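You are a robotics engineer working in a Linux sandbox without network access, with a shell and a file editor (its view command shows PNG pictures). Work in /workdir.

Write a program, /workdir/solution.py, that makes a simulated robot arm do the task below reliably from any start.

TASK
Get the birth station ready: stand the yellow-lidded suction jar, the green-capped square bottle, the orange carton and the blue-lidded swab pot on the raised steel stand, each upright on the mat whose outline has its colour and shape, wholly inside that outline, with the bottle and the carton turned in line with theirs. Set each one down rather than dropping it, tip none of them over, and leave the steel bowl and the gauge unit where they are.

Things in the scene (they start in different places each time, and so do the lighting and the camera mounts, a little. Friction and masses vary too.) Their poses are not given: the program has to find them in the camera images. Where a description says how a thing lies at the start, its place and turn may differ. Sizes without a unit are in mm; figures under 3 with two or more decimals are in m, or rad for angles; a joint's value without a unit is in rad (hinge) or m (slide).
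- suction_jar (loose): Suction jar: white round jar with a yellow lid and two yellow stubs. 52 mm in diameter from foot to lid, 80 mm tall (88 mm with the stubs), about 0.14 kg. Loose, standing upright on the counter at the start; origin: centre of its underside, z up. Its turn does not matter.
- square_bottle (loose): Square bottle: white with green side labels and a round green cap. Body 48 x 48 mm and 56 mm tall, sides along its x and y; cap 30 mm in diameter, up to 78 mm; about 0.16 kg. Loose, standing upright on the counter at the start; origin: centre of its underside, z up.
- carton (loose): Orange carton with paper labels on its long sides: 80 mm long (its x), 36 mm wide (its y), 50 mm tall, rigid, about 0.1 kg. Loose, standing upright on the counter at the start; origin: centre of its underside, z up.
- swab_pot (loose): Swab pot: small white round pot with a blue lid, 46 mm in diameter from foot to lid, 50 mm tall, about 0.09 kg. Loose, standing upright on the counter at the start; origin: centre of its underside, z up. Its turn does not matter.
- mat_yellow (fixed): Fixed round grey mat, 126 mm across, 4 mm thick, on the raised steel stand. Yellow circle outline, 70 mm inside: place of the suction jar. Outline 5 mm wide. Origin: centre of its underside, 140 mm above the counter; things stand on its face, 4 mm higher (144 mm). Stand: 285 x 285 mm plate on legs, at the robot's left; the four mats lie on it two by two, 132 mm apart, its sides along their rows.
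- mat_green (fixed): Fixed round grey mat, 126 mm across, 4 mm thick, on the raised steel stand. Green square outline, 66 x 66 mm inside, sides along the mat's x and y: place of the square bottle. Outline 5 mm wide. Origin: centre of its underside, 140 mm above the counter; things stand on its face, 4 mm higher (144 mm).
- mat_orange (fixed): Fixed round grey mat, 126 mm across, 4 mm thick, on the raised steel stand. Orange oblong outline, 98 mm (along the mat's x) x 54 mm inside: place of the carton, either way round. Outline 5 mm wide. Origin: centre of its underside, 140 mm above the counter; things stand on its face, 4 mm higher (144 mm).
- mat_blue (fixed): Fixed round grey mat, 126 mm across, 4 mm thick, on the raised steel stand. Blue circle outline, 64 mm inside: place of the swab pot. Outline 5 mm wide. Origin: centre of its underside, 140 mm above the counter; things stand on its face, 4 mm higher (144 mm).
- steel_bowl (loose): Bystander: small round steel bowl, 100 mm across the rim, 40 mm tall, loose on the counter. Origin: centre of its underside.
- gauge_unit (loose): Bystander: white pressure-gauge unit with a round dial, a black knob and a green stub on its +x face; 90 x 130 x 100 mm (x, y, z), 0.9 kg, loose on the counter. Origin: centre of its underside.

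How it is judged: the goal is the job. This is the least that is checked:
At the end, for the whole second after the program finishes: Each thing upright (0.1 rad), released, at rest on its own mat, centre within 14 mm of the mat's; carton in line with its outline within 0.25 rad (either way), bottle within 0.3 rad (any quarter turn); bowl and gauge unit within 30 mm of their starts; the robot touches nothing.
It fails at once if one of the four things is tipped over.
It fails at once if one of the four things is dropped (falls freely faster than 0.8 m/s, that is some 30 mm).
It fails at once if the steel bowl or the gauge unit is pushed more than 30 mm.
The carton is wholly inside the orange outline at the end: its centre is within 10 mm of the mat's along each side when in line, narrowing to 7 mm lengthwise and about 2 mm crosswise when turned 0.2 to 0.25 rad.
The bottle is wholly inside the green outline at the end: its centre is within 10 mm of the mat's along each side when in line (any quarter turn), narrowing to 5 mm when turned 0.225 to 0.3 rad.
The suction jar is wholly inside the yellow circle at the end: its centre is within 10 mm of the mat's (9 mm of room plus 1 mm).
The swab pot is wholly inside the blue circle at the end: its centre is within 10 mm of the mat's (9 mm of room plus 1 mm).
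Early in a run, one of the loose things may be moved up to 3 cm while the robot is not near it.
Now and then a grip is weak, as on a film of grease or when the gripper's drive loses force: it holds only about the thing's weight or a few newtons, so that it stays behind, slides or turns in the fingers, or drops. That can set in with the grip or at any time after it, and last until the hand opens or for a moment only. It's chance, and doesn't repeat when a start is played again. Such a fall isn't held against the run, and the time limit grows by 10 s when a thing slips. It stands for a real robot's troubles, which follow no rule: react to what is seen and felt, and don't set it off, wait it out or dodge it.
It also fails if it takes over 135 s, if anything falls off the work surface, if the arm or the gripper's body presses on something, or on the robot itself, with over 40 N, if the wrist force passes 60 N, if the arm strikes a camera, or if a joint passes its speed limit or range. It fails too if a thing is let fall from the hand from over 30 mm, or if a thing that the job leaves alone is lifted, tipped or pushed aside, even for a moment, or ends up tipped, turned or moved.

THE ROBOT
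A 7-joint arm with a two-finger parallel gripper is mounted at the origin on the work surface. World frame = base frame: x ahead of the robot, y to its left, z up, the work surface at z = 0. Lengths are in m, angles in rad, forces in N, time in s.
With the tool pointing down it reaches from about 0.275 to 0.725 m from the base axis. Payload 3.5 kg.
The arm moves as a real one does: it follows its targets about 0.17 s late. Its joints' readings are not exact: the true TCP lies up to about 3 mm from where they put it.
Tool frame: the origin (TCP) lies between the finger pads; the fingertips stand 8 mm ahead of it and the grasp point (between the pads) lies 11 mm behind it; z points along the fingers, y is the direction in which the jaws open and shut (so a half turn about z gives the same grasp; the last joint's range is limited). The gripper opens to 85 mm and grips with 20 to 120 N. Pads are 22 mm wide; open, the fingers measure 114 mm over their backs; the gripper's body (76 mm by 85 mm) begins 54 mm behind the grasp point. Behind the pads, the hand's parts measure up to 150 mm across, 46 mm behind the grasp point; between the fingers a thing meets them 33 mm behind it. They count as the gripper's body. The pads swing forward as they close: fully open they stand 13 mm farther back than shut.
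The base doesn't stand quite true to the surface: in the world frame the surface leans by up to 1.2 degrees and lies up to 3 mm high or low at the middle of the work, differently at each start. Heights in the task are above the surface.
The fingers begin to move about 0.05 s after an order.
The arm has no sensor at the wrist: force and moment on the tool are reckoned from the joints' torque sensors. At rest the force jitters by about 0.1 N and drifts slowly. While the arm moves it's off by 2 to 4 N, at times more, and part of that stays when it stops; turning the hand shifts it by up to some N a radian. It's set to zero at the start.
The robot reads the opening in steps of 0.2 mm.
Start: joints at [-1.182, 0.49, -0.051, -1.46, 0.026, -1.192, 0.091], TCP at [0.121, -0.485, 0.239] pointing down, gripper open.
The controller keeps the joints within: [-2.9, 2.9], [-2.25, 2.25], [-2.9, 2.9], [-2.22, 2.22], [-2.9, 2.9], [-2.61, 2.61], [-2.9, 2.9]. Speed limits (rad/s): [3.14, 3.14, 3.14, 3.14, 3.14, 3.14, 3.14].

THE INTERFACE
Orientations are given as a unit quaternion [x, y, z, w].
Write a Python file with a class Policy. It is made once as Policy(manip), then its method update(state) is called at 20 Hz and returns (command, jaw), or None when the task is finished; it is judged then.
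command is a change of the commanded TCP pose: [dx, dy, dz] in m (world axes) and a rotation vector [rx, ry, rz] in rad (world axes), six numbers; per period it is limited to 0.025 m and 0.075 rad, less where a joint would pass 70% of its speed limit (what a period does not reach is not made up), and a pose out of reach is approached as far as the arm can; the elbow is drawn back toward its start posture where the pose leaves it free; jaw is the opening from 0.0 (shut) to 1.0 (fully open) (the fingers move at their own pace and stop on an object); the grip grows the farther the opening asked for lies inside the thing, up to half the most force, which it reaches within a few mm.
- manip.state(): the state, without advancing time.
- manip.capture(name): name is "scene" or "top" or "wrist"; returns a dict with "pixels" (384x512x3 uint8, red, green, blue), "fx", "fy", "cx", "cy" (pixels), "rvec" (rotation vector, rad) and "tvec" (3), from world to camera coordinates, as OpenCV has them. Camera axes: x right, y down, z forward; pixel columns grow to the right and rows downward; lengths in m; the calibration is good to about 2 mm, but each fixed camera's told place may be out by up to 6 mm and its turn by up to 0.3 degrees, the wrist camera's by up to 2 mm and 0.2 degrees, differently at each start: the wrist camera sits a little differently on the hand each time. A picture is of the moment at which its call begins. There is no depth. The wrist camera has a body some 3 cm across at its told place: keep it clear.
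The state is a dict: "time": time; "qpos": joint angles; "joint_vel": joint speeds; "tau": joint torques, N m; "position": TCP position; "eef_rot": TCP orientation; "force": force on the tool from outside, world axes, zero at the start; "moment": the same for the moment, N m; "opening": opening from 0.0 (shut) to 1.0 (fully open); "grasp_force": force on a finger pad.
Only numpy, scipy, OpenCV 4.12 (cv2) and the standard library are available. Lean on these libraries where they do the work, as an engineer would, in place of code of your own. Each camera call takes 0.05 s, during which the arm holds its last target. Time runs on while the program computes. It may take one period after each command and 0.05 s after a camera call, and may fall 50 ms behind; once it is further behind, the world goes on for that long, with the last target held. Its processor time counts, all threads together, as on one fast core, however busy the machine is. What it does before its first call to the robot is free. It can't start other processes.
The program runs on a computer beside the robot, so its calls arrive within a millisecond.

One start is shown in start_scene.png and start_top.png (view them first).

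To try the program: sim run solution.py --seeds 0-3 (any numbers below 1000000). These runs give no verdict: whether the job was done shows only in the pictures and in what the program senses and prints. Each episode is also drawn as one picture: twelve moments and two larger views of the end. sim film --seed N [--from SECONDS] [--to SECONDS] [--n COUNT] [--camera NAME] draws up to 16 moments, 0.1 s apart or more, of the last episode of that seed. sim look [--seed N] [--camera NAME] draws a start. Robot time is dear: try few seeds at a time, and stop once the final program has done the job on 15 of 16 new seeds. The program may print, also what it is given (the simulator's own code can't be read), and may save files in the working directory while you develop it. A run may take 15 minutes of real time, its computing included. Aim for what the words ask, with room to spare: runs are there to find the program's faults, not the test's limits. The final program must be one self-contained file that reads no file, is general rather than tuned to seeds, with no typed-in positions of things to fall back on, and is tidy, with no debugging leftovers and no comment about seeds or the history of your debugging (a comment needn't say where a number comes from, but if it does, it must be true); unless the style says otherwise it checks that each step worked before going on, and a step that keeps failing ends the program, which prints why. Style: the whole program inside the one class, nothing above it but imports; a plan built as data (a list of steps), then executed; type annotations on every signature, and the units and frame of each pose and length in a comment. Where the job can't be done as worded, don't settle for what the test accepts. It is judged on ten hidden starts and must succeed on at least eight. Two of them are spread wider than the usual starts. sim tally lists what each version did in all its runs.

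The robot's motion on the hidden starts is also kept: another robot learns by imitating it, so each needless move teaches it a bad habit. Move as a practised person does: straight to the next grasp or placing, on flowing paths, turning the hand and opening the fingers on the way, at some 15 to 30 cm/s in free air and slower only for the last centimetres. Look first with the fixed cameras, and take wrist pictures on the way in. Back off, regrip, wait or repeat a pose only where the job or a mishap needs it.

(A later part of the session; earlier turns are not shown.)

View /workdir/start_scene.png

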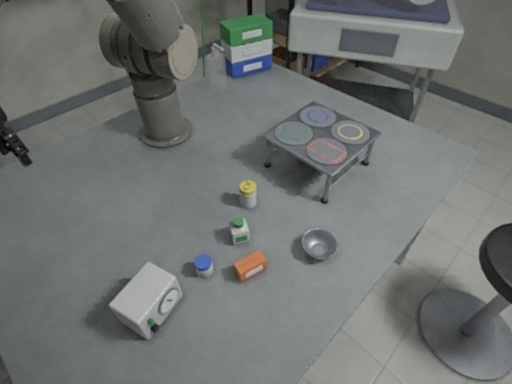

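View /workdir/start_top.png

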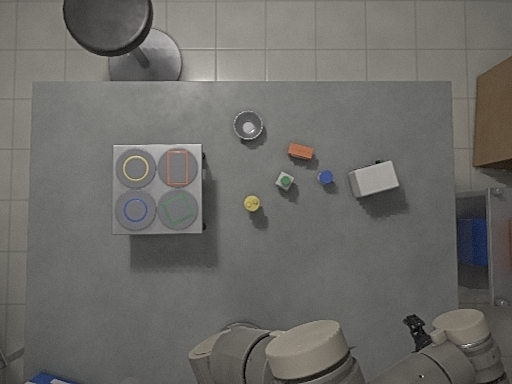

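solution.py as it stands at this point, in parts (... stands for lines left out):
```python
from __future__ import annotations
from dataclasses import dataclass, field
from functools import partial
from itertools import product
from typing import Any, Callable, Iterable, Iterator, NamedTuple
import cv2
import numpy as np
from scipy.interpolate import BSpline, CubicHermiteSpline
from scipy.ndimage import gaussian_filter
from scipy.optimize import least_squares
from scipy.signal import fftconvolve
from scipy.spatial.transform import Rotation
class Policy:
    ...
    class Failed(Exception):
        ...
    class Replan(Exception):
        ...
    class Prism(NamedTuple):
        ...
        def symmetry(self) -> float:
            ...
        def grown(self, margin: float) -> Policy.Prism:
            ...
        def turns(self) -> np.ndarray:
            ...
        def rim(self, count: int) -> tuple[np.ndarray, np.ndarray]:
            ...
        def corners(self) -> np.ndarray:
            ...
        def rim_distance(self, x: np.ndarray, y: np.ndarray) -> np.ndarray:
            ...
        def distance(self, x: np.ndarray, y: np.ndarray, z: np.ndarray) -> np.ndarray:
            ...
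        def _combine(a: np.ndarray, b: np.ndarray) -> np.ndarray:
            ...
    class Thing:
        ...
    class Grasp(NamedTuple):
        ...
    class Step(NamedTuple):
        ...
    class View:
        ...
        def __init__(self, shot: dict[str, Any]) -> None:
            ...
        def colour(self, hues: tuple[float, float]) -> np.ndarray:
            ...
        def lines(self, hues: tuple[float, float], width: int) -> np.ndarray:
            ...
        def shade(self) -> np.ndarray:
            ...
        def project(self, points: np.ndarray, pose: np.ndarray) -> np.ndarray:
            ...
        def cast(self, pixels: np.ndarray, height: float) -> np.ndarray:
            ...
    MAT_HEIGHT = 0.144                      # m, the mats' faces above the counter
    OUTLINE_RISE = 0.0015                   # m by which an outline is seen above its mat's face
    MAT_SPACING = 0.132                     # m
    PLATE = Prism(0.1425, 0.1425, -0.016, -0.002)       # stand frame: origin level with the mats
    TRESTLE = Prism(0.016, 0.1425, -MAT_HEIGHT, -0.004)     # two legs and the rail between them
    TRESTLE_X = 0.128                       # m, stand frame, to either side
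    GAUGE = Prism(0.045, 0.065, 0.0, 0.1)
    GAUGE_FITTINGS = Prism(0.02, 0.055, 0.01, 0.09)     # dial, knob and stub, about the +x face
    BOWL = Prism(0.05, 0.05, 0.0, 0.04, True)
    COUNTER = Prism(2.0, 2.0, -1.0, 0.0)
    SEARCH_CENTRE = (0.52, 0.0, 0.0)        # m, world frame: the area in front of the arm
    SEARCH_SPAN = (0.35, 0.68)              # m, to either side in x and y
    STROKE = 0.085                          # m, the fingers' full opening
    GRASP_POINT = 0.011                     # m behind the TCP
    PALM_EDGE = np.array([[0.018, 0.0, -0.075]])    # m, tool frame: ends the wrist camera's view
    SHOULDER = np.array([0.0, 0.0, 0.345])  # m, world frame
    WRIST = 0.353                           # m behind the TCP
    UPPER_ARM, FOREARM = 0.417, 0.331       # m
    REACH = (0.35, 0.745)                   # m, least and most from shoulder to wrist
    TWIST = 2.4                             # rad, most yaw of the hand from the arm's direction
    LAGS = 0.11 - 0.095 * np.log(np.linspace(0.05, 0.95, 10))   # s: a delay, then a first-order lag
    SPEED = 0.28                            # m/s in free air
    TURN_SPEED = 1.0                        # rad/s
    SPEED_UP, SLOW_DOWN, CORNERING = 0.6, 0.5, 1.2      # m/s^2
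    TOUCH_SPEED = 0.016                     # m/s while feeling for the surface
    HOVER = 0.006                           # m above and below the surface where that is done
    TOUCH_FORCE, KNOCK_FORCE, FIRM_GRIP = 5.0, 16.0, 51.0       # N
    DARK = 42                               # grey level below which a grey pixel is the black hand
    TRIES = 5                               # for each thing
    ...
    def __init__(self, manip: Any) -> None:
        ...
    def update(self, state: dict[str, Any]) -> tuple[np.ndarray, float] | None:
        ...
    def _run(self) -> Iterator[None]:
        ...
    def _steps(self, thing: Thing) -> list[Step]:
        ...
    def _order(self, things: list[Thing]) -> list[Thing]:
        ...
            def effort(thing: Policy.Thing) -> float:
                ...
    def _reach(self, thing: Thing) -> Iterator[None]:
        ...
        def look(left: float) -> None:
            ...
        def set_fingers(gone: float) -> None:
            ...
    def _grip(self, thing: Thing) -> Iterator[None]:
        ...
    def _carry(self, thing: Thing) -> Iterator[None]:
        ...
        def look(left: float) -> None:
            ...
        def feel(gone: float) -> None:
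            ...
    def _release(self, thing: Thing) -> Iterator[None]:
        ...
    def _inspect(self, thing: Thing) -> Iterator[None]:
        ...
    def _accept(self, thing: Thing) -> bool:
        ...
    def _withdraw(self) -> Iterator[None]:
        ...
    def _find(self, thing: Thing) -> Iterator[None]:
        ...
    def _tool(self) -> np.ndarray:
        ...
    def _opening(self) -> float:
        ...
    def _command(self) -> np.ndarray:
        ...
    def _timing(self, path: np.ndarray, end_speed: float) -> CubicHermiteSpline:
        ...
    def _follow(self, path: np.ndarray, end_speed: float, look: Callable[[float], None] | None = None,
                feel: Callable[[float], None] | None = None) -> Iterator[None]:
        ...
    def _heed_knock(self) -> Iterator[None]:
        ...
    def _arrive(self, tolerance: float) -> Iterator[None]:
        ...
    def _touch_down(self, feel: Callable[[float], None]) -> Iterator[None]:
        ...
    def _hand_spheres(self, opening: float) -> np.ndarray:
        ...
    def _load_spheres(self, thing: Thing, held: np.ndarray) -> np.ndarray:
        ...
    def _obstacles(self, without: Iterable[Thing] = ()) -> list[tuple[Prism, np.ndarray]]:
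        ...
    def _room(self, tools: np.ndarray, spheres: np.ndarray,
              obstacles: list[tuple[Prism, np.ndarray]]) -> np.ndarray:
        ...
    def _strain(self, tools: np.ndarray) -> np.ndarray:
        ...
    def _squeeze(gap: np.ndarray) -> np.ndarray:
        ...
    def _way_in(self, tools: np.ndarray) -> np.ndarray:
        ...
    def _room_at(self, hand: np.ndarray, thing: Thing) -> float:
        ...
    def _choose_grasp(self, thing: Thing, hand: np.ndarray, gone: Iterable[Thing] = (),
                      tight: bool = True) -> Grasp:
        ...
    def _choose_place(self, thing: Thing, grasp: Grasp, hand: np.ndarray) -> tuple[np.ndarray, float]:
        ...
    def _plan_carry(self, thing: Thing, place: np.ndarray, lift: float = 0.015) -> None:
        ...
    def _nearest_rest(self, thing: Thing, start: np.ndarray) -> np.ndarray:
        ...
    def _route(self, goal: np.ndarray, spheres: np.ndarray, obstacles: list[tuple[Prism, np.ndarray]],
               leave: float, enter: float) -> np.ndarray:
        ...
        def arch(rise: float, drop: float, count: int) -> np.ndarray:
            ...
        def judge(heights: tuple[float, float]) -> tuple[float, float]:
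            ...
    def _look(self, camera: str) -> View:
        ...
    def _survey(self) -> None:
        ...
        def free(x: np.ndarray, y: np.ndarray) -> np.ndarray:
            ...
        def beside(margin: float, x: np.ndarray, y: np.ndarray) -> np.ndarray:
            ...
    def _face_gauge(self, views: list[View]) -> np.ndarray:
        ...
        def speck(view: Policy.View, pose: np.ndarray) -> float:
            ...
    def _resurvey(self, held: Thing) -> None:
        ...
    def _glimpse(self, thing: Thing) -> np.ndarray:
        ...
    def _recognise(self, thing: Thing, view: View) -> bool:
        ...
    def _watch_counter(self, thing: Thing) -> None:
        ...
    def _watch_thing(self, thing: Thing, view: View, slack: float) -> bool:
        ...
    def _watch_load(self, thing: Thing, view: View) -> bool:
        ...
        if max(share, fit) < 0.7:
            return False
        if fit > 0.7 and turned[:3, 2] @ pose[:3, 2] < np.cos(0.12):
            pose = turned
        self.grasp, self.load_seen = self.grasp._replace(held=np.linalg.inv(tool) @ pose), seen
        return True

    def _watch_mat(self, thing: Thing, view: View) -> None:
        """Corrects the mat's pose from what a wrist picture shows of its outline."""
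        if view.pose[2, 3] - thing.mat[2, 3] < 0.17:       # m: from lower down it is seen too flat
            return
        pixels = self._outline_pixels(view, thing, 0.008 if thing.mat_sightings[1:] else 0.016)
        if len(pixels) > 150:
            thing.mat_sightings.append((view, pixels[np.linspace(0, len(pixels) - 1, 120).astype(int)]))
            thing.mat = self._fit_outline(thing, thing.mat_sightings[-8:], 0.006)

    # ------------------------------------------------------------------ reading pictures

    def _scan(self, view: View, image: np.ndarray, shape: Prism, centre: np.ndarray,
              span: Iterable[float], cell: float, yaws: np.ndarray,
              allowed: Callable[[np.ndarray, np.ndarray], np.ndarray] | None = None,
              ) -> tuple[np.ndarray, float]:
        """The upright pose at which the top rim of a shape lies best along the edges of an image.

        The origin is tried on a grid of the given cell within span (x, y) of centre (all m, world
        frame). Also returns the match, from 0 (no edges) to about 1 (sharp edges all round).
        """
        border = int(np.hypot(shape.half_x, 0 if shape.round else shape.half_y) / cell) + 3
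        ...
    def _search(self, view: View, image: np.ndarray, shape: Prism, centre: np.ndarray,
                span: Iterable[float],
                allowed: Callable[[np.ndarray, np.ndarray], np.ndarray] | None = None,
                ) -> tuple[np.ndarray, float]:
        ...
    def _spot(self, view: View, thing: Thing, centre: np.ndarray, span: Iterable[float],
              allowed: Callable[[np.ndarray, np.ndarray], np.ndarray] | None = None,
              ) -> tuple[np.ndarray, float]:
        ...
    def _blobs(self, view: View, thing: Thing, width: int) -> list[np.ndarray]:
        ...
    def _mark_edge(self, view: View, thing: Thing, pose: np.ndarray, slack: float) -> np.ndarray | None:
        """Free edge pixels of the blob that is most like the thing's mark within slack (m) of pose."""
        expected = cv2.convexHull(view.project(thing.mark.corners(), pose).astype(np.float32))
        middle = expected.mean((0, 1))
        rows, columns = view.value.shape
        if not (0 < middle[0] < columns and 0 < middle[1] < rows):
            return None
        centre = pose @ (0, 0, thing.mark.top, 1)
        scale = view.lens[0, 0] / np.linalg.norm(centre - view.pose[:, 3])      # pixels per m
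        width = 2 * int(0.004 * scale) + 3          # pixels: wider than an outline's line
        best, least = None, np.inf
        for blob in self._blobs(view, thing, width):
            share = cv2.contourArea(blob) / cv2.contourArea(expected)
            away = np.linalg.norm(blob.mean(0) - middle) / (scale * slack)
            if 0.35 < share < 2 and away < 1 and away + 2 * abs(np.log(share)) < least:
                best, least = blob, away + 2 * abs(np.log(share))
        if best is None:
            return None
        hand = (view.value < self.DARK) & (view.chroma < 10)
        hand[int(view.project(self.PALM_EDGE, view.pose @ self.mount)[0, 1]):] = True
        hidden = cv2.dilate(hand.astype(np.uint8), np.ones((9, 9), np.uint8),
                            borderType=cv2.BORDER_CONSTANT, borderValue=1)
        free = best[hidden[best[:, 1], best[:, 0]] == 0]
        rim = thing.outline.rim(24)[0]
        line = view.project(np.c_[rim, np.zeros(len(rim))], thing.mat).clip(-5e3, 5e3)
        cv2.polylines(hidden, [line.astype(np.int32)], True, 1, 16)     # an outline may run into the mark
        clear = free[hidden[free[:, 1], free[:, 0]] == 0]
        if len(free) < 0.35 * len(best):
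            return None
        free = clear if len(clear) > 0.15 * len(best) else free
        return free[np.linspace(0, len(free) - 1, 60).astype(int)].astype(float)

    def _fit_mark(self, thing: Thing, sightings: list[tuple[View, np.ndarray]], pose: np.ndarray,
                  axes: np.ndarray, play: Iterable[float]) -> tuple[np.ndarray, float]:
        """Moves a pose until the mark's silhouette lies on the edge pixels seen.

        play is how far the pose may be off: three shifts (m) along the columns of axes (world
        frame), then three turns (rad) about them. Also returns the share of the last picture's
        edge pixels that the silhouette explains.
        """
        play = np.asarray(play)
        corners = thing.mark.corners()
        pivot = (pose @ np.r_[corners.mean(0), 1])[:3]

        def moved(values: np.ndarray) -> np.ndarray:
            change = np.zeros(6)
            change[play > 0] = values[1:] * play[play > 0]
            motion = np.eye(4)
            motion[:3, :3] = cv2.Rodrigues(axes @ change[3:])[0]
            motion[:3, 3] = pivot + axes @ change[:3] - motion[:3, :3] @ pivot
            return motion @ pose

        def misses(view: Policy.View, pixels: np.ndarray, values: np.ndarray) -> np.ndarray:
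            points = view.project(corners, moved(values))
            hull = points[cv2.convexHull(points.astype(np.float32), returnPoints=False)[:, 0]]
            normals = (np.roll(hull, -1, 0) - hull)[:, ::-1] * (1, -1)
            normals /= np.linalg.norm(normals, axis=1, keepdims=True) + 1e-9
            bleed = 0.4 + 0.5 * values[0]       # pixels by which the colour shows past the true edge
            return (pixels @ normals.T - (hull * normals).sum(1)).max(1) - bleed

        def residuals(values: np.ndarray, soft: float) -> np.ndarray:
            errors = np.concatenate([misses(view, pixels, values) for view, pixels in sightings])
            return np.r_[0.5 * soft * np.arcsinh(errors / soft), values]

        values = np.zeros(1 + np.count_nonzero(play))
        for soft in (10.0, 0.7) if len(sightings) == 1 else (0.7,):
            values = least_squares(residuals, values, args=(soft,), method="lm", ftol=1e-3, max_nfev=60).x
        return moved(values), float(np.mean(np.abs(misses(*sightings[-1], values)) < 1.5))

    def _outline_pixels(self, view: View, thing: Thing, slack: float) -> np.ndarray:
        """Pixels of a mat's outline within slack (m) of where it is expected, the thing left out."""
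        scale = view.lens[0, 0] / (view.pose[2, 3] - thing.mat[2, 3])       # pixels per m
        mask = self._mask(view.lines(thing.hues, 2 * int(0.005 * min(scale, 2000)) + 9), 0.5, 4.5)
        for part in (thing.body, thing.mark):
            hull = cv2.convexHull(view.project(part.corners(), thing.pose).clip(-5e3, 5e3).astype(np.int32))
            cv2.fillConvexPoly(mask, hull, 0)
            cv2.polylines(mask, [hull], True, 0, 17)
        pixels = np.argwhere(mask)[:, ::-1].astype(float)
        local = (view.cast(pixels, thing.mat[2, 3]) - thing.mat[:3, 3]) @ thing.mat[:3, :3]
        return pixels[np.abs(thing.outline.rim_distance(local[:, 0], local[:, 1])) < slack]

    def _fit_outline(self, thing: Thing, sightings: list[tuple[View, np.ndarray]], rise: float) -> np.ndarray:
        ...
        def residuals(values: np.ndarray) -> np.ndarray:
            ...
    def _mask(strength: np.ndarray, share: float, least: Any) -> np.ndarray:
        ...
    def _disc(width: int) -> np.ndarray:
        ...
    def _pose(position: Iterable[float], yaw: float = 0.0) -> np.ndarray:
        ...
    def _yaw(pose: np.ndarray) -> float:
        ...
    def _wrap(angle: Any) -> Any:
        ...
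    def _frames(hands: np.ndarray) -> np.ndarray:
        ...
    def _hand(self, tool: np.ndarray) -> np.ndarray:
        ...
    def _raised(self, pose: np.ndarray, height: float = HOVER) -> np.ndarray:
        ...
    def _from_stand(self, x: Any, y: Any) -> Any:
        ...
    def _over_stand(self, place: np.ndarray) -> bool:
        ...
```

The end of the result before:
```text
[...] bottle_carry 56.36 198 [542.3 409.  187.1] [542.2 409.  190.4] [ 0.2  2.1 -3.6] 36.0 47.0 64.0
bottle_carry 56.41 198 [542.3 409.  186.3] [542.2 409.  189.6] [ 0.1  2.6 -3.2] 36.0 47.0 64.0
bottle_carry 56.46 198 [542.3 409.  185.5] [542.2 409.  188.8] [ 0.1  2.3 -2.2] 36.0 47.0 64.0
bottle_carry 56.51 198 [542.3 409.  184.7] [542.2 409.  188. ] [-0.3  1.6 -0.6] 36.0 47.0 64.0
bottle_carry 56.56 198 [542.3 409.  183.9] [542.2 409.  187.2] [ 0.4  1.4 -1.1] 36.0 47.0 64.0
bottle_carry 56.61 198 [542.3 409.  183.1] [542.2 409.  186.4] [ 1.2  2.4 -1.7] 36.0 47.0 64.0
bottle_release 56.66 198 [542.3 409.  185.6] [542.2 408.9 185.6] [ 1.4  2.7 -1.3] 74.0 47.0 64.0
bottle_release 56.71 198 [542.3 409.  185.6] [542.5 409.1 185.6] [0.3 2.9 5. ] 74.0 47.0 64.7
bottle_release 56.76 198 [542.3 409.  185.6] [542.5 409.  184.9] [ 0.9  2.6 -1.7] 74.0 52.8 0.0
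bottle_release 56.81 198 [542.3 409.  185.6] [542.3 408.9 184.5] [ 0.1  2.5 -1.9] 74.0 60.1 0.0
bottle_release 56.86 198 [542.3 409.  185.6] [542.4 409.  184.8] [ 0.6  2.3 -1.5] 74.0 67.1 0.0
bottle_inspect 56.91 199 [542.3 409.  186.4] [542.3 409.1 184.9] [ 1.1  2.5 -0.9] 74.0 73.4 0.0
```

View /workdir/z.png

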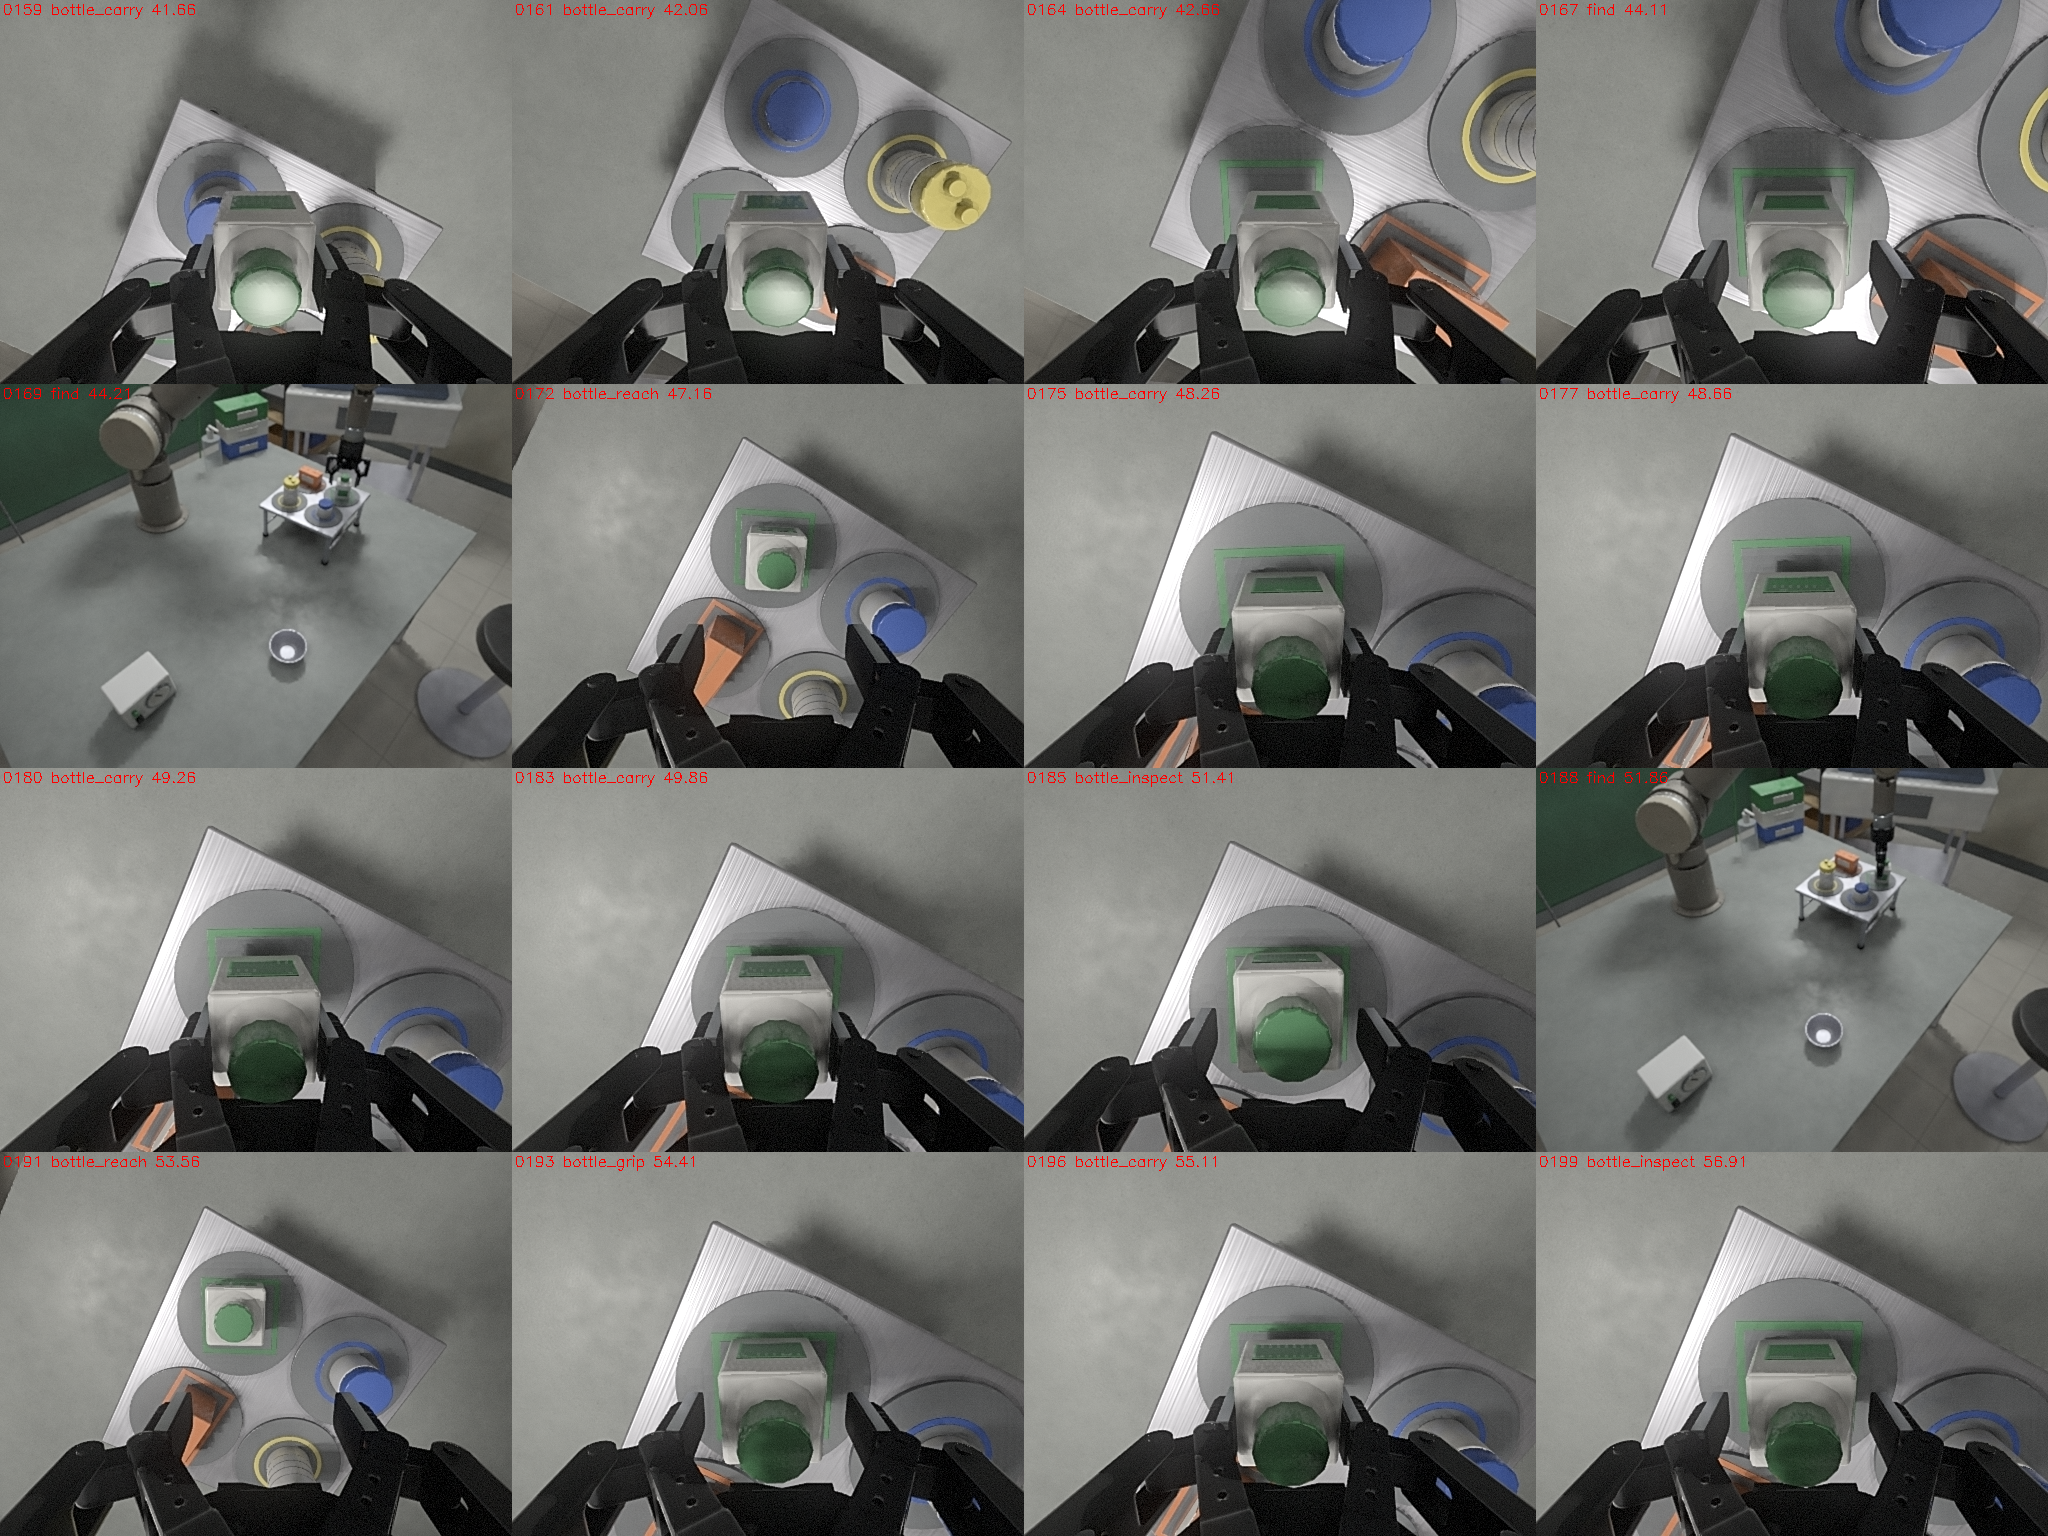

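```bash
cd /workdir && python3 - <<'E'
exec(open('/workdir/ed.py').read())
between('''        hand = (view.value < self.DARK)''','''        rim = thing.outline.rim(24)[0]
        line''','''        hand = (view.value < self.DARK) & (view.chroma < 10)
        hand[self._palm_row(view):] = True
        hidden = cv2.dilate(hand.astype(np.uint8), np.ones((9, 9), np.uint8),
                            borderType=cv2.BORDER_CONSTANT, borderValue=1)
        free = best[hidden[best[:, 1], best[:, 0]] == 0]
        step = cv2.morphologyEx(view.rgb, cv2.MORPH_GRADIENT, np.ones((5, 5), np.uint8))[free[:, 1], free[:, 0]]
        free = free[step.max(1) > self.SHARP]       # colour that fades into glare or shade is no edge
''')
rep('''    TRIES = 5''','''    SHARP = 14                              # grey levels by which an edge steps within five pixels
    TRIES = 5''')
rep('''    def _fit_mark(''','''    def _palm_row(self, view: View) -> int:
        """The first row of a wrist picture that the palm may hide."""
        return int(view.project(self.PALM_EDGE, view.pose @ self.mount)[0, 1])

    def _fit_mark(''')
save()
E
cat > h.py <<'E'
import sys,pickle,glob,numpy as np,cv2,collections,itertools
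from solution import Policy
from scipy.spatial.transform import Rotation as R
np.set_printoptions(precision=1,suppress=True,linewidth=220)
def tool(p,st):
    T=p._pose(st['position']); T[:3,:3]=R.from_quat(st['eef_rot']).as_matrix(); return T
def carries():
    for d in sorted(glob.glob('runs/*')):
        P=[(f,)+pickle.load(open(f,'rb')) for f in sorted(glob.glob(d+'/0*.pkl'))]; P=[q for q in P if q[2]=='wrist']
        G=[(k,list(g)) for k,g in itertools.groupby(P,key=lambda q:q[1])]
        for (k0,g0),(k,g),(k2,g2) in zip(G,G[1:],G[2:]):
            if k.endswith('carry') and k2.endswith('inspect'):
                p=Policy(None); t=[t for t in p.things if t.name.endswith(k.split('_')[0])][0]
                q=g0[-1]; T=tool(p,q[3]); v=p.View(q[4]); p.mount=np.linalg.inv(v.pose)@T
                pose=p._pose(T[:3,3]-0.011*T[:3,2]-(0,0,t.grip_height+0.012*abs(T[2,0])),p._yaw(T))
                e=p._mark_edge(v,t,pose,0.035)
                if e is not None: pose=p._fit_mark(t,[(v,e)],pose,np.eye(3),(0.02,0.02,0.004,0,0,0))[0]
                held=np.linalg.inv(tool(p,g[0][3]))@pose; held[1,3]=0
                E=tool(p,g2[0][3])@held; t.mat=p._pose(E[:3,3],p._yaw(E))
                p.grasp=p.grasp._replace(held=held)
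                yield d[-9:],p,t,g,g2[0]
E
cat > t14.py <<'E'
from h import *
if len(sys.argv)>1: Policy.SHARP=float(sys.argv[1])
S=[]
for d,p,t,g,ins in carries():
    first=None; out=[]
    for q in g:
        v=p.View(q[4]); T=v.pose@p.mount; pose=T@p.grasp.held
        e=p._mark_edge(v,t,pose,0.035)
        if e is None: out.append((np.nan,0)); continue
        P,s=p._fit_mark(t,[(v,e)],pose,T[:3,:3],(0.01,0.003,0.01,0,0,0))
        seen=(np.linalg.inv(v.pose)@P@(0,0,t.mark.top,1))[:3]
        if first is None and s>0.7: first=seen
        out.append((np.nan if first is None else 1e3*np.linalg.norm(np.cross(seen-first,seen/np.linalg.norm(seen))),s))
    out=np.array(out); S+=list(out[:,1])
    v=p.View(ins[4]); t.pose=t.mat.copy(); e=p._mark_edge(v,t,t.pose,0.02)
    s=0 if e is None else p._fit_mark(t,[(v,e)],t.pose,np.eye(3),(0.03,0.03,0.002,0,0,0 if t.mark.round else .3))[1]
    if np.nanmax(out[:,0])>2 or s<0.75: print(d,t.name,g[0][0][-8:-4],ins[0][-8:-4],'inspect %.2f'%s,'\n',out[:,0],'\n',(out[:,1]*100).round().astype(int))
S=np.array(S); print(len(S),S.mean(),(S<.7).sum())
E
OMP_NUM_THREADS=1 python3 t14.py 0 | tail -60 > a.txt & OMP_NUM_THREADS=1 python3 t14.py 14 | tail -60 >b.txt; wait; cat a.txt; echo ======; cat b.txt
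```

```text
921440708 carton 0110 0130 inspect 0.62 
 [nan nan nan nan nan nan nan nan nan nan nan nan 0.  0.8 0.1 0.1 0.6 0.4 0.2 1.1] 
 [67 60 63 67 67 67 58 50 68 62 65 70 77 85 87 78 90 87 73 83]
080985741 swab pot 0103 0115 inspect 0.48 
 [0.  0.1 0.1 0.1 0.1 0.1 0.1 0.2 0.2 0.2 0.2 0.1] 
 [100 100 100 100 100 100 100 100 100 100 100 100]
562296243 carton 0112 0132 inspect 0.98 
 [0.  0.  0.3 0.5 0.4 0.3 0.4 0.5 0.5 0.5 0.6 0.8 0.8 0.9 1.  0.1 1.  0.5 0.1 4. ] 
 [95 95 95 97 93 98 93 93 92 95 87 93 93 80 78 83 73 85 83 83]
618049887 carton 0112 0126 inspect 0.92 
 [0.  0.  0.1 0.1 0.1 0.  0.1 0.1 0.3 0.5 0.4 0.4 0.9 2.1] 
 [97 98 97 97 97 98 97 95 93 98 92 92 98 92]
435626875 carton 0107 0124 inspect 0.80 
 [0.  0.2 0.2 0.4 0.6 0.7 0.8 1.  0.2 0.4 2.1 5.6 3.3 0.6 3.7 1.8] 
 [98 97 98 97 97 97 95 98 93 87 63 48 65 87 73 83]
435626875 square bottle 0145 0166 inspect 0.57 
 [0.  0.  0.1 0.2 0.2 0.3 0.3 0.4 0.5 0.9 1.2 2.1 1.6 nan nan nan nan 0.9 0.8 2.5 1. ] 
 [75 72 75 80 73 65 62 60 50 37 37 33 33  0  0  0  0 38 38 37 43]
435626875 square bottle 0175 0185 inspect 0.57 
 [nan 0.  0.8 1.2 1.2 1.3 0.6 1.5 0.8 1.1] 
 [68 97 95 73 75 72 97 88 87 90]
459258545 carton 0073 0085 inspect 0.45 
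 [0.  0.  0.2 0.3 0.5 0.  1.4 1.4 0.5 0.6 0.5] 
 [92 93 97 95 80 88 92 75 95 90 88]
1008 0.9277943121693121 49
======
921440708 carton 0110 0130 inspect 0.60 
 [0.  0.1 0.1 0.5 0.4 0.2 0.  0.1 0.1 0.5 0.4 0.3 0.1 0.7 nan nan nan 0.2 0.4 1.1] 
 [77 78 72 73 73 75 70 68 73 70 72 70 75 87  0  0  0 88 78 83]
080985741 swab pot 0103 0115 inspect 0.52 
 [0.  0.1 0.1 0.1 0.1 0.1 0.1 0.2 0.2 0.2 0.2 0.1] 
 [100 100 100 100 100 100 100 100 100 100 100 100]
562296243 carton 0112 0132 inspect 0.97 
 [0.  0.3 0.3 0.5 0.4 0.4 0.3 0.5 0.5 0.6 0.7 0.8 0.9 0.9 0.8 0.1 1.  0.6 0.1 3.8] 
 [93 97 93 97 93 95 97 95 90 95 93 93 93 88 83 90 80 88 90 85]
618049887 carton 0112 0126 inspect 0.95 
 [0.  0.  0.1 0.1 0.1 0.  0.1 0.1 0.3 0.4 0.4 0.4 0.9 2.1] 
 [97 98 97 97 97 98 97 95 93 95 92 92 98 92]
435626875 carton 0107 0124 inspect 0.80 
 [0.  0.2 0.2 0.3 0.5 0.6 0.7 0.9 0.3 0.3 1.7 1.3 3.2 0.5 3.8 1.7] 
 [ 98 100  98  98  97 100  95  97  95  87  72  72  67  92  73  87]
435626875 square bottle 0175 0185 inspect 0.60 
 [nan 0.  0.8 1.2 1.2 1.3 0.9 1.5 nan nan] 
 [  0 100 100  85  83  82  98  85   0   0]
459258545 carton 0073 0085 inspect 0.73 
 [0.  0.  0.2 0.3 0.5 0.  1.4 1.5 0.5 0.6 0.5] 
 [92 93 97 95 87 88 92 77 95 90 88]
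1008 0.9302248677248676 38
```

```bash
cd /workdir && python3 - <<'E'
exec(open('/workdir/ed.py').read())
between('''    def _watch_mat(''','''    # ------------------------------------------------------------------ reading pictures''','''    def _watch_mat(self, thing: Thing, view: View) -> None:
        """Corrects the mat's pose from a wrist picture that shows a good part of its outline."""
        if view.pose[2, 3] - thing.mat[2, 3] < 0.15:        # m: from lower down it is seen too flat
            return
        pixels = self._outline_pixels(view, thing, 0.018)
        if len(pixels) < 150:
            return
        pixels = pixels[np.linspace(0, len(pixels) - 1, 120).astype(int)]
        x, y = self._on_mat(view, pixels, self._fit_outline(thing, [(view, pixels)], 0.004))
        on_line = np.abs(thing.outline.rim_distance(x, y)) < 0.004
        sectors = np.histogram(np.arctan2(y, x)[on_line], 24, (-np.pi, np.pi))[0]
        if on_line.mean() > 0.7 and np.count_nonzero(sectors) >= 9:
            thing.mat_sightings.append((view, pixels[on_line]))
            thing.mat = self._fit_outline(thing, thing.mat_sightings[-8:], 0.006)

''')
rep('''        local = (view.cast(pixels, thing.mat[2, 3]) - thing.mat[:3, 3]) @ thing.mat[:3, :3]
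        return pixels[np.abs(thing.outline.rim_distance(local[:, 0], local[:, 1])) < slack]
''','''        return pixels[np.abs(thing.outline.rim_distance(*self._on_mat(view, pixels, thing.mat))) < slack]

    def _on_mat(self, view: View, pixels: np.ndarray, mat: np.ndarray) -> np.ndarray:
        """The x and the y (m, mat frame) that pixels show on the face of the mat at a pose."""
        return ((view.cast(pixels, mat[2, 3] + self.OUTLINE_RISE) - mat[:3, 3]) @ mat[:3, :2]).T
''')
save()
E
cat > t15.py <<'E'
from h import *
rng=np.random.default_rng(0); Z=[]
for d,p,t,g,ins in carries():
    E=t.mat.copy(); res=[]
    V=[p.View(q[4]) for q in g]
    for k in range(2):
        t.mat=p._pose(E[:3,3]+rng.uniform(-1,1,3)*(.007,.007,.005),p._yaw(E)+rng.uniform(-.04,.04)); t.mat_sightings=[]; tr=[]; used=''
        for v in V:
            t.pose=v.pose@p.mount@p.grasp.held
            if np.linalg.norm((t.pose-E)[:3,3])>.4: continue
            n=len(t.mat_sightings); p._watch_mat(t,v); used+='x' if len(t.mat_sightings)>n else '.'
            if t.mat_sightings: tr.append((np.linalg.inv(E)@t.mat)[:3,3]*1e3)
        res.append(tr[-1] if tr else np.full(3,np.nan))
    t.pose=E; n=len(t.mat_sightings); t.mat_sightings=[]; p._watch_mat(t,p.View(ins[4]))
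    print(d,t.name[-6:].ljust(6),used.rjust(16),*res,'wander %.1f'%(np.abs(np.array(tr)-tr[-1])[:,:2].max() if tr else -1), (np.linalg.inv(E)@t.mat)[:3,3]*1e3 if t.mat_sightings else '-'); Z.append(res[0])
print(np.nanmean(Z,0),np.nanstd(Z,0))
E
OMP_NUM_THREADS=1 python3 t15.py
```

```text
921440708 ab pot       ....x.xxxx [-0.2  0.2  0.7] [-0.2  0.2  0.9] wander 4.7 [-0.   0.2  1.6]
921440708 on jar        ...xxxxxx [ 0.1 -1.2  1.5] [ 0.1 -1.2  1.5] wander 0.7 [ 0.5 -1.3  4.4]
921440708 bottle     .......xxxxx [-4.1 -1.   1.1] [-4.1 -1.   1.1] wander 2.8 [-3.3 -0.7  1.3]
921440708 carton       ...xxxxxxx [ 1.8 -1.9  1. ] [ 1.8 -1.9  1. ] wander 2.2 [3.3 0.2 5.3]
071798772 ab pot        ...xxxxxx [-0.8  0.4  0.9] [-0.8  0.4  0.9] wander 0.6 [-1.  -0.2 -0.5]
071798772 on jar        ...xxxxxx [0.8 0.9 3.8] [0.8 0.9 3.8] wander 2.8 [0.6 0.8 1.2]
071798772 carton    .......xxxx.. [1.  0.5 0.7] [1.  0.5 0.7] wander 0.8 [1.2 0.2 0.7]
071798772 bottle     ......xxxxxx [-1.5  1.1  0.8] [-1.5  1.1  0.8] wander 0.8 [-1.3  1.   0. ]
080985741 bottle        ...xxxxxx [-2.3  0.2 -0.2] [-2.3  0.2 -0.2] wander 3.2 [-1.3  0.9  2.3]
080985741 on jar      .....xxxxxx [-0.1  0.6  3.2] [-0.2  0.6  2.8] wander 1.6 [0.  1.  2.6]
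080985741 carton       ....xxxx.. [-1.   0.4  0.4] [-1.   0.4  0.4] wander 0.4 [-0.1  1.2  0.9]
080985741 ab pot     .....xxxxxxx [-0.6  0.5 -1.4] [-0.6  0.5 -1.4] wander 0.8 [ 0.5 -0.1  8.4]
080985741 ab pot            xxxxx [-2.4  0.7  1.8] [-2.5  0.7  1. ] wander 0.4 [-2.5  0.8 -0.2]
100114789 on jar       ...xxxxxxx [-0.2  1.7  2.1] [-0.2  1.7  2.1] wander 2.5 [0.3 1.6 3.7]
100114789 ab pot      ......xxxxx [-1.9  0.4  1. ] [-1.9  0.4  1. ] wander 0.8 -
100114789 bottle      ......xxxxx [-1.   0.7  0.6] [-1.   0.7  0.6] wander 0.9 [-0.9  0.4  0.1]
100114789 carton       ...xxxxx.. [0.6 0.6 1.8] [0.7 0.6 1.7] wander 0.4 [1.2 1.  2.4]
562296243 ab pot       ...xxxxxxx [-1.7  0.4 -0. ] [-1.7  0.4 -0. ] wander 2.1 [-1.2  0.8  0.2]
562296243 on jar    .......xxxxxx [-1.  -0.1  1. ] [-1.  -0.1  1. ] wander 1.5 [-0.5 -0.1  2.6]
562296243 bottle        .......xx [-0.2  1.3  0.5] [-0.1  1.2  0.9] wander 0.6 [0.1 0.8 1. ]
562296243 carton       ...xxxxx.. [1.3 0.7 2.6] [1.3 0.7 2.6] wander 1.6 [2.3 0.9 6.5]
606245624 ab pot        .....xxxx [-1.  -0.1  0.4] [-1.  -0.1  0.4] wander 0.2 [-1.1 -0.2 -0.2]
606245624 on jar     ......xxxxxx [-0.7 -1.1  2.8] [-0.7 -1.1  2.6] wander 1.1 [-0.4 -0.8  4.8]
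606245624 bottle       ..xxxxxxxx [-0.1 -1.3  0.7] [-0.1 -1.3  0.7] wander 2.3 [ 0.6 -1.6  2.8]
606245624 carton        ..xxxxx.. [ 0.5  0.1 -0.2] [ 0.5  0.1 -0.2] wander 1.1 [1.3 0.1 5.9]
618049887 bottle       ...xxxxxxx [-3.7  1.  -1.9] [-3.7  1.  -1.9] wander 2.0 [-2.9  1.  -1. ]
618049887 on jar     ......xxxxxx [-0.9  1.6  2. ] [-0.9  1.6  2. ] wander 1.4 [-0.3  1.5  4.1]
618049887 ab pot       ....xxxxxx [-2.7  1.5 -2. ] [-2.7  1.5 -1.9] wander 0.5 [-2.   1.3 -1.5]
618049887 carton       ....xxxxx. [0.8 1.6 0.3] [0.7 1.5 0.4] wander 11.4 [1.2 1.7 1.3]
638407348 on jar       ...xxxxxxx [-0.3 -0.2  2.6] [-0.3 -0.2  2.6] wander 0.6 [-0.2  0.1  2.6]
638407348 ab pot      .......xxxx [-2.  -0.8 -0. ] [-2.  -0.8 -0. ] wander 0.3 [-1.9 -0.7  0.3]
638407348 bottle        .....xxxx [-3.  -0.3 -1.8] [-3.  -0.3 -1.8] wander 0.1 [-2.4 -0.6 -0.9]
638407348 carton       ....xxxx.. [-0.  -0.6  1.9] [-0.  -0.6  1.9] wander 0.2 [ 0.5 -0.2  4.3]
638407348 carton           ...... [-0.6 -1.  -3.2] [nan nan nan] wander -1.0 -
199080233 bottle    .......xxxxxx [-1.1 -0.8 -0.9] [-1.1 -0.8 -0.9] wander 1.1 [-0.5 -0.4  1.2]
199080233 ab pot       ....xxxxxx [-2.  -0.7 -0.4] [-2.  -0.7 -0.4] wander 1.1 [-1.7 -0.2  0.9]
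199080233 on jar    ........xxxxx [-1.1 -0.8  1.2] [-1.1 -0.8  1.2] wander 0.4 [-0.9 -0.7  1.2]
199080233 carton       ....xxxx.x [-0.1  0.4 -1.1] [-0.1  0.4 -1.1] wander 0.6 [0.6 1.2 1.6]
724703292 bottle       .....xxxxx [-2.   1.2 -0.7] [-2.   1.2 -0.7] wander 0.3 [-1.6  1.8  0.7]
724703292 ab pot     .........xxx [-1.2  0.8  0.4] [-1.2  0.8  0.4] wander 0.7 [-0.5  0.8  2.9]
724703292 carton      .xxxxxxx... [-1.5  1.7 -2.6] [-1.6  1.6 -2.2] wander 0.9 [-1.2  2.3  0.8]
724703292 on jar  .....xxxxxx.... [ 1.7  0.3 -3.7] [ 1.4  0.2 -3.4] wander 4.5 [ 3.1 -0.3  4.9]
459337621 ab pot       ...xxxxxxx [-1.   0.5  1.1] [-1.   0.5  1.1] wander 1.8 [-0.7 -0.1  1.1]
459337621 on jar     ......xxxxxx [1.7 0.3 3.6] [1.6 0.2 3.7] wander 6.7 [2.3 0.1 2.7]
459337621 bottle       .....xxxxx [ 1.  -0.6  2.9] [ 0.9 -0.5  2.5] wander 0.5 [ 1.3 -1.7  3.6]
188710079 on jar    .......xxxxxx [-0.2 -0.4  3.8] [-0.2 -0.4  3.8] wander 3.1 [ 0.  -0.1  3.2]
188710079 ab pot       .......xxx [0.6 1.3 3.1] [0.6 1.3 3.1] wander 0.2 [ 0.3  1.6 -1.1]
188710079 bottle       .......xxx [-0.9  0.9 -0.7] [-0.9  0.9 -0.7] wander 0.7 [-0.2  0.6  0.9]
188710079 carton   .......xxxxxxx [-1.1 -0.   0.3] [-0.6 -0.2  1.5] wander 3.3 -
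064556646 on jar        ....xxxxx [-0.1 -0.6  2.1] [-0.1 -0.6  2.1] wander 2.2 [-0.3 -0.3  2.8]
064556646 bottle        ...xxxxxx [-2.  -0.4 -0.2] [-2.  -0.4 -0.2] wander 0.3 [-1.4 -0.5  2.1]
064556646 ab pot    .......xxxxxx [ 0.2  0.1 -0.8] [ 0.2  0.1 -0.8] wander 3.6 [ 0.6 -0.   0.9]
064556646 carton        ..xxxxxx. [-1.3 -1.8 -3.8] [-1.3 -1.8 -3.8] wander 3.7 [  0.6 -10.2  -1.5]
435626875 on jar       .......... [nan nan nan] [nan nan nan] wander -1.0 -
435626875 on jar           xxxxxx [ 0.1 -1.8  6.9] [ 0.1 -1.8  6.9] wander 0.2 [ 0.1 -1.3  6. ]
435626875 ab pot        ....xxxxx [-2.  -1.  -0.4] [-2.  -1.1 -0.7] wander 0.4 [-1.5 -1.   0.8]
435626875 carton       ..xxxxx... [-0.  -2.4 -0.2] [-0.  -2.4 -0.2] wander 2.2 -
435626875 bottle      .....xxxxxx [-0.1 -0.   1.3] [-0.1 -0.   1.3] wander 0.6 [0.4 0.3 3.4]
435626875 bottle       xxxxxxxx.. [-8.9 -2.9  2.1] [-8.9 -2.8  2.2] wander 0.1 -
435626875 bottle            ..xxx [-1.1 -1.4  4.9] [-1.  -1.4  4.9] wander 0.7 [-1.1 -1.1  4.2]
459258545 bottle      .....xxxxxx [-1.3  1.2  0.4] [-1.3  1.2  0.4] wander 0.7 [-0.7  2.1  1.4]
459258545 on jar        ...xxxxxx [-0.1  0.   1.7] [-0.1  0.   1.7] wander 1.8 [0.2 0.  3.2]
459258545 carton      ......xxxx. [ 0.3  0.9 -0.2] [ 0.3  0.9 -0.2] wander 0.6 [1.3 4.6 2.4]
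459258545 ab pot   ......xxxxxxxx [-2.7  1.5  1.9] [-2.7  1.5  1.9] wander 1.2 [-4.5 -0.5 27.1]
470527381 ab pot       ...xxxxxxx [-0.9  0.5  1.1] [-0.9  0.5  1.1] wander 1.3 [-0.5  0.3  0.7]
470527381 on jar     ......xxxxxx [1.8 0.8 4.1] [1.8 0.7 3.9] wander 6.9 [2.3 0.3 4. ]
470527381 bottle       .....xxxxx [1.2 0.  3. ] [ 1.1 -0.1  2.8] wander 0.9 [ 0.8 -1.   1.2]
470527381 carton     .......xxxx. [0.2 0.7 2.4] [0.2 0.6 2.5] wander 0.9 -
761382116 bottle       ...xxxxxxx [-1.6 -1.  -0.8] [-1.6 -1.  -0.8] wander 2.1 [-0.6 -1.1  2.5]
761382116 on jar        ....xxxxx [-0.7 -1.9  1.6] [-0.7 -1.9  1.6] wander 0.5 [-0.5 -2.2  2. ]
761382116 ab pot        ....xxxxx [-0.5 -1.6  0.8] [-0.5 -1.6  0.8] wander 0.3 [-0.6 -1.8 -1. ]
761382116 carton      ..xxxxxx... [1.1 0.2 0.3] [0.8 0.3 0.3] wander 1.9 [0.7 0.2 7.5]
[-0.7  0.   0.8] [1.6 1.  1.9]
```

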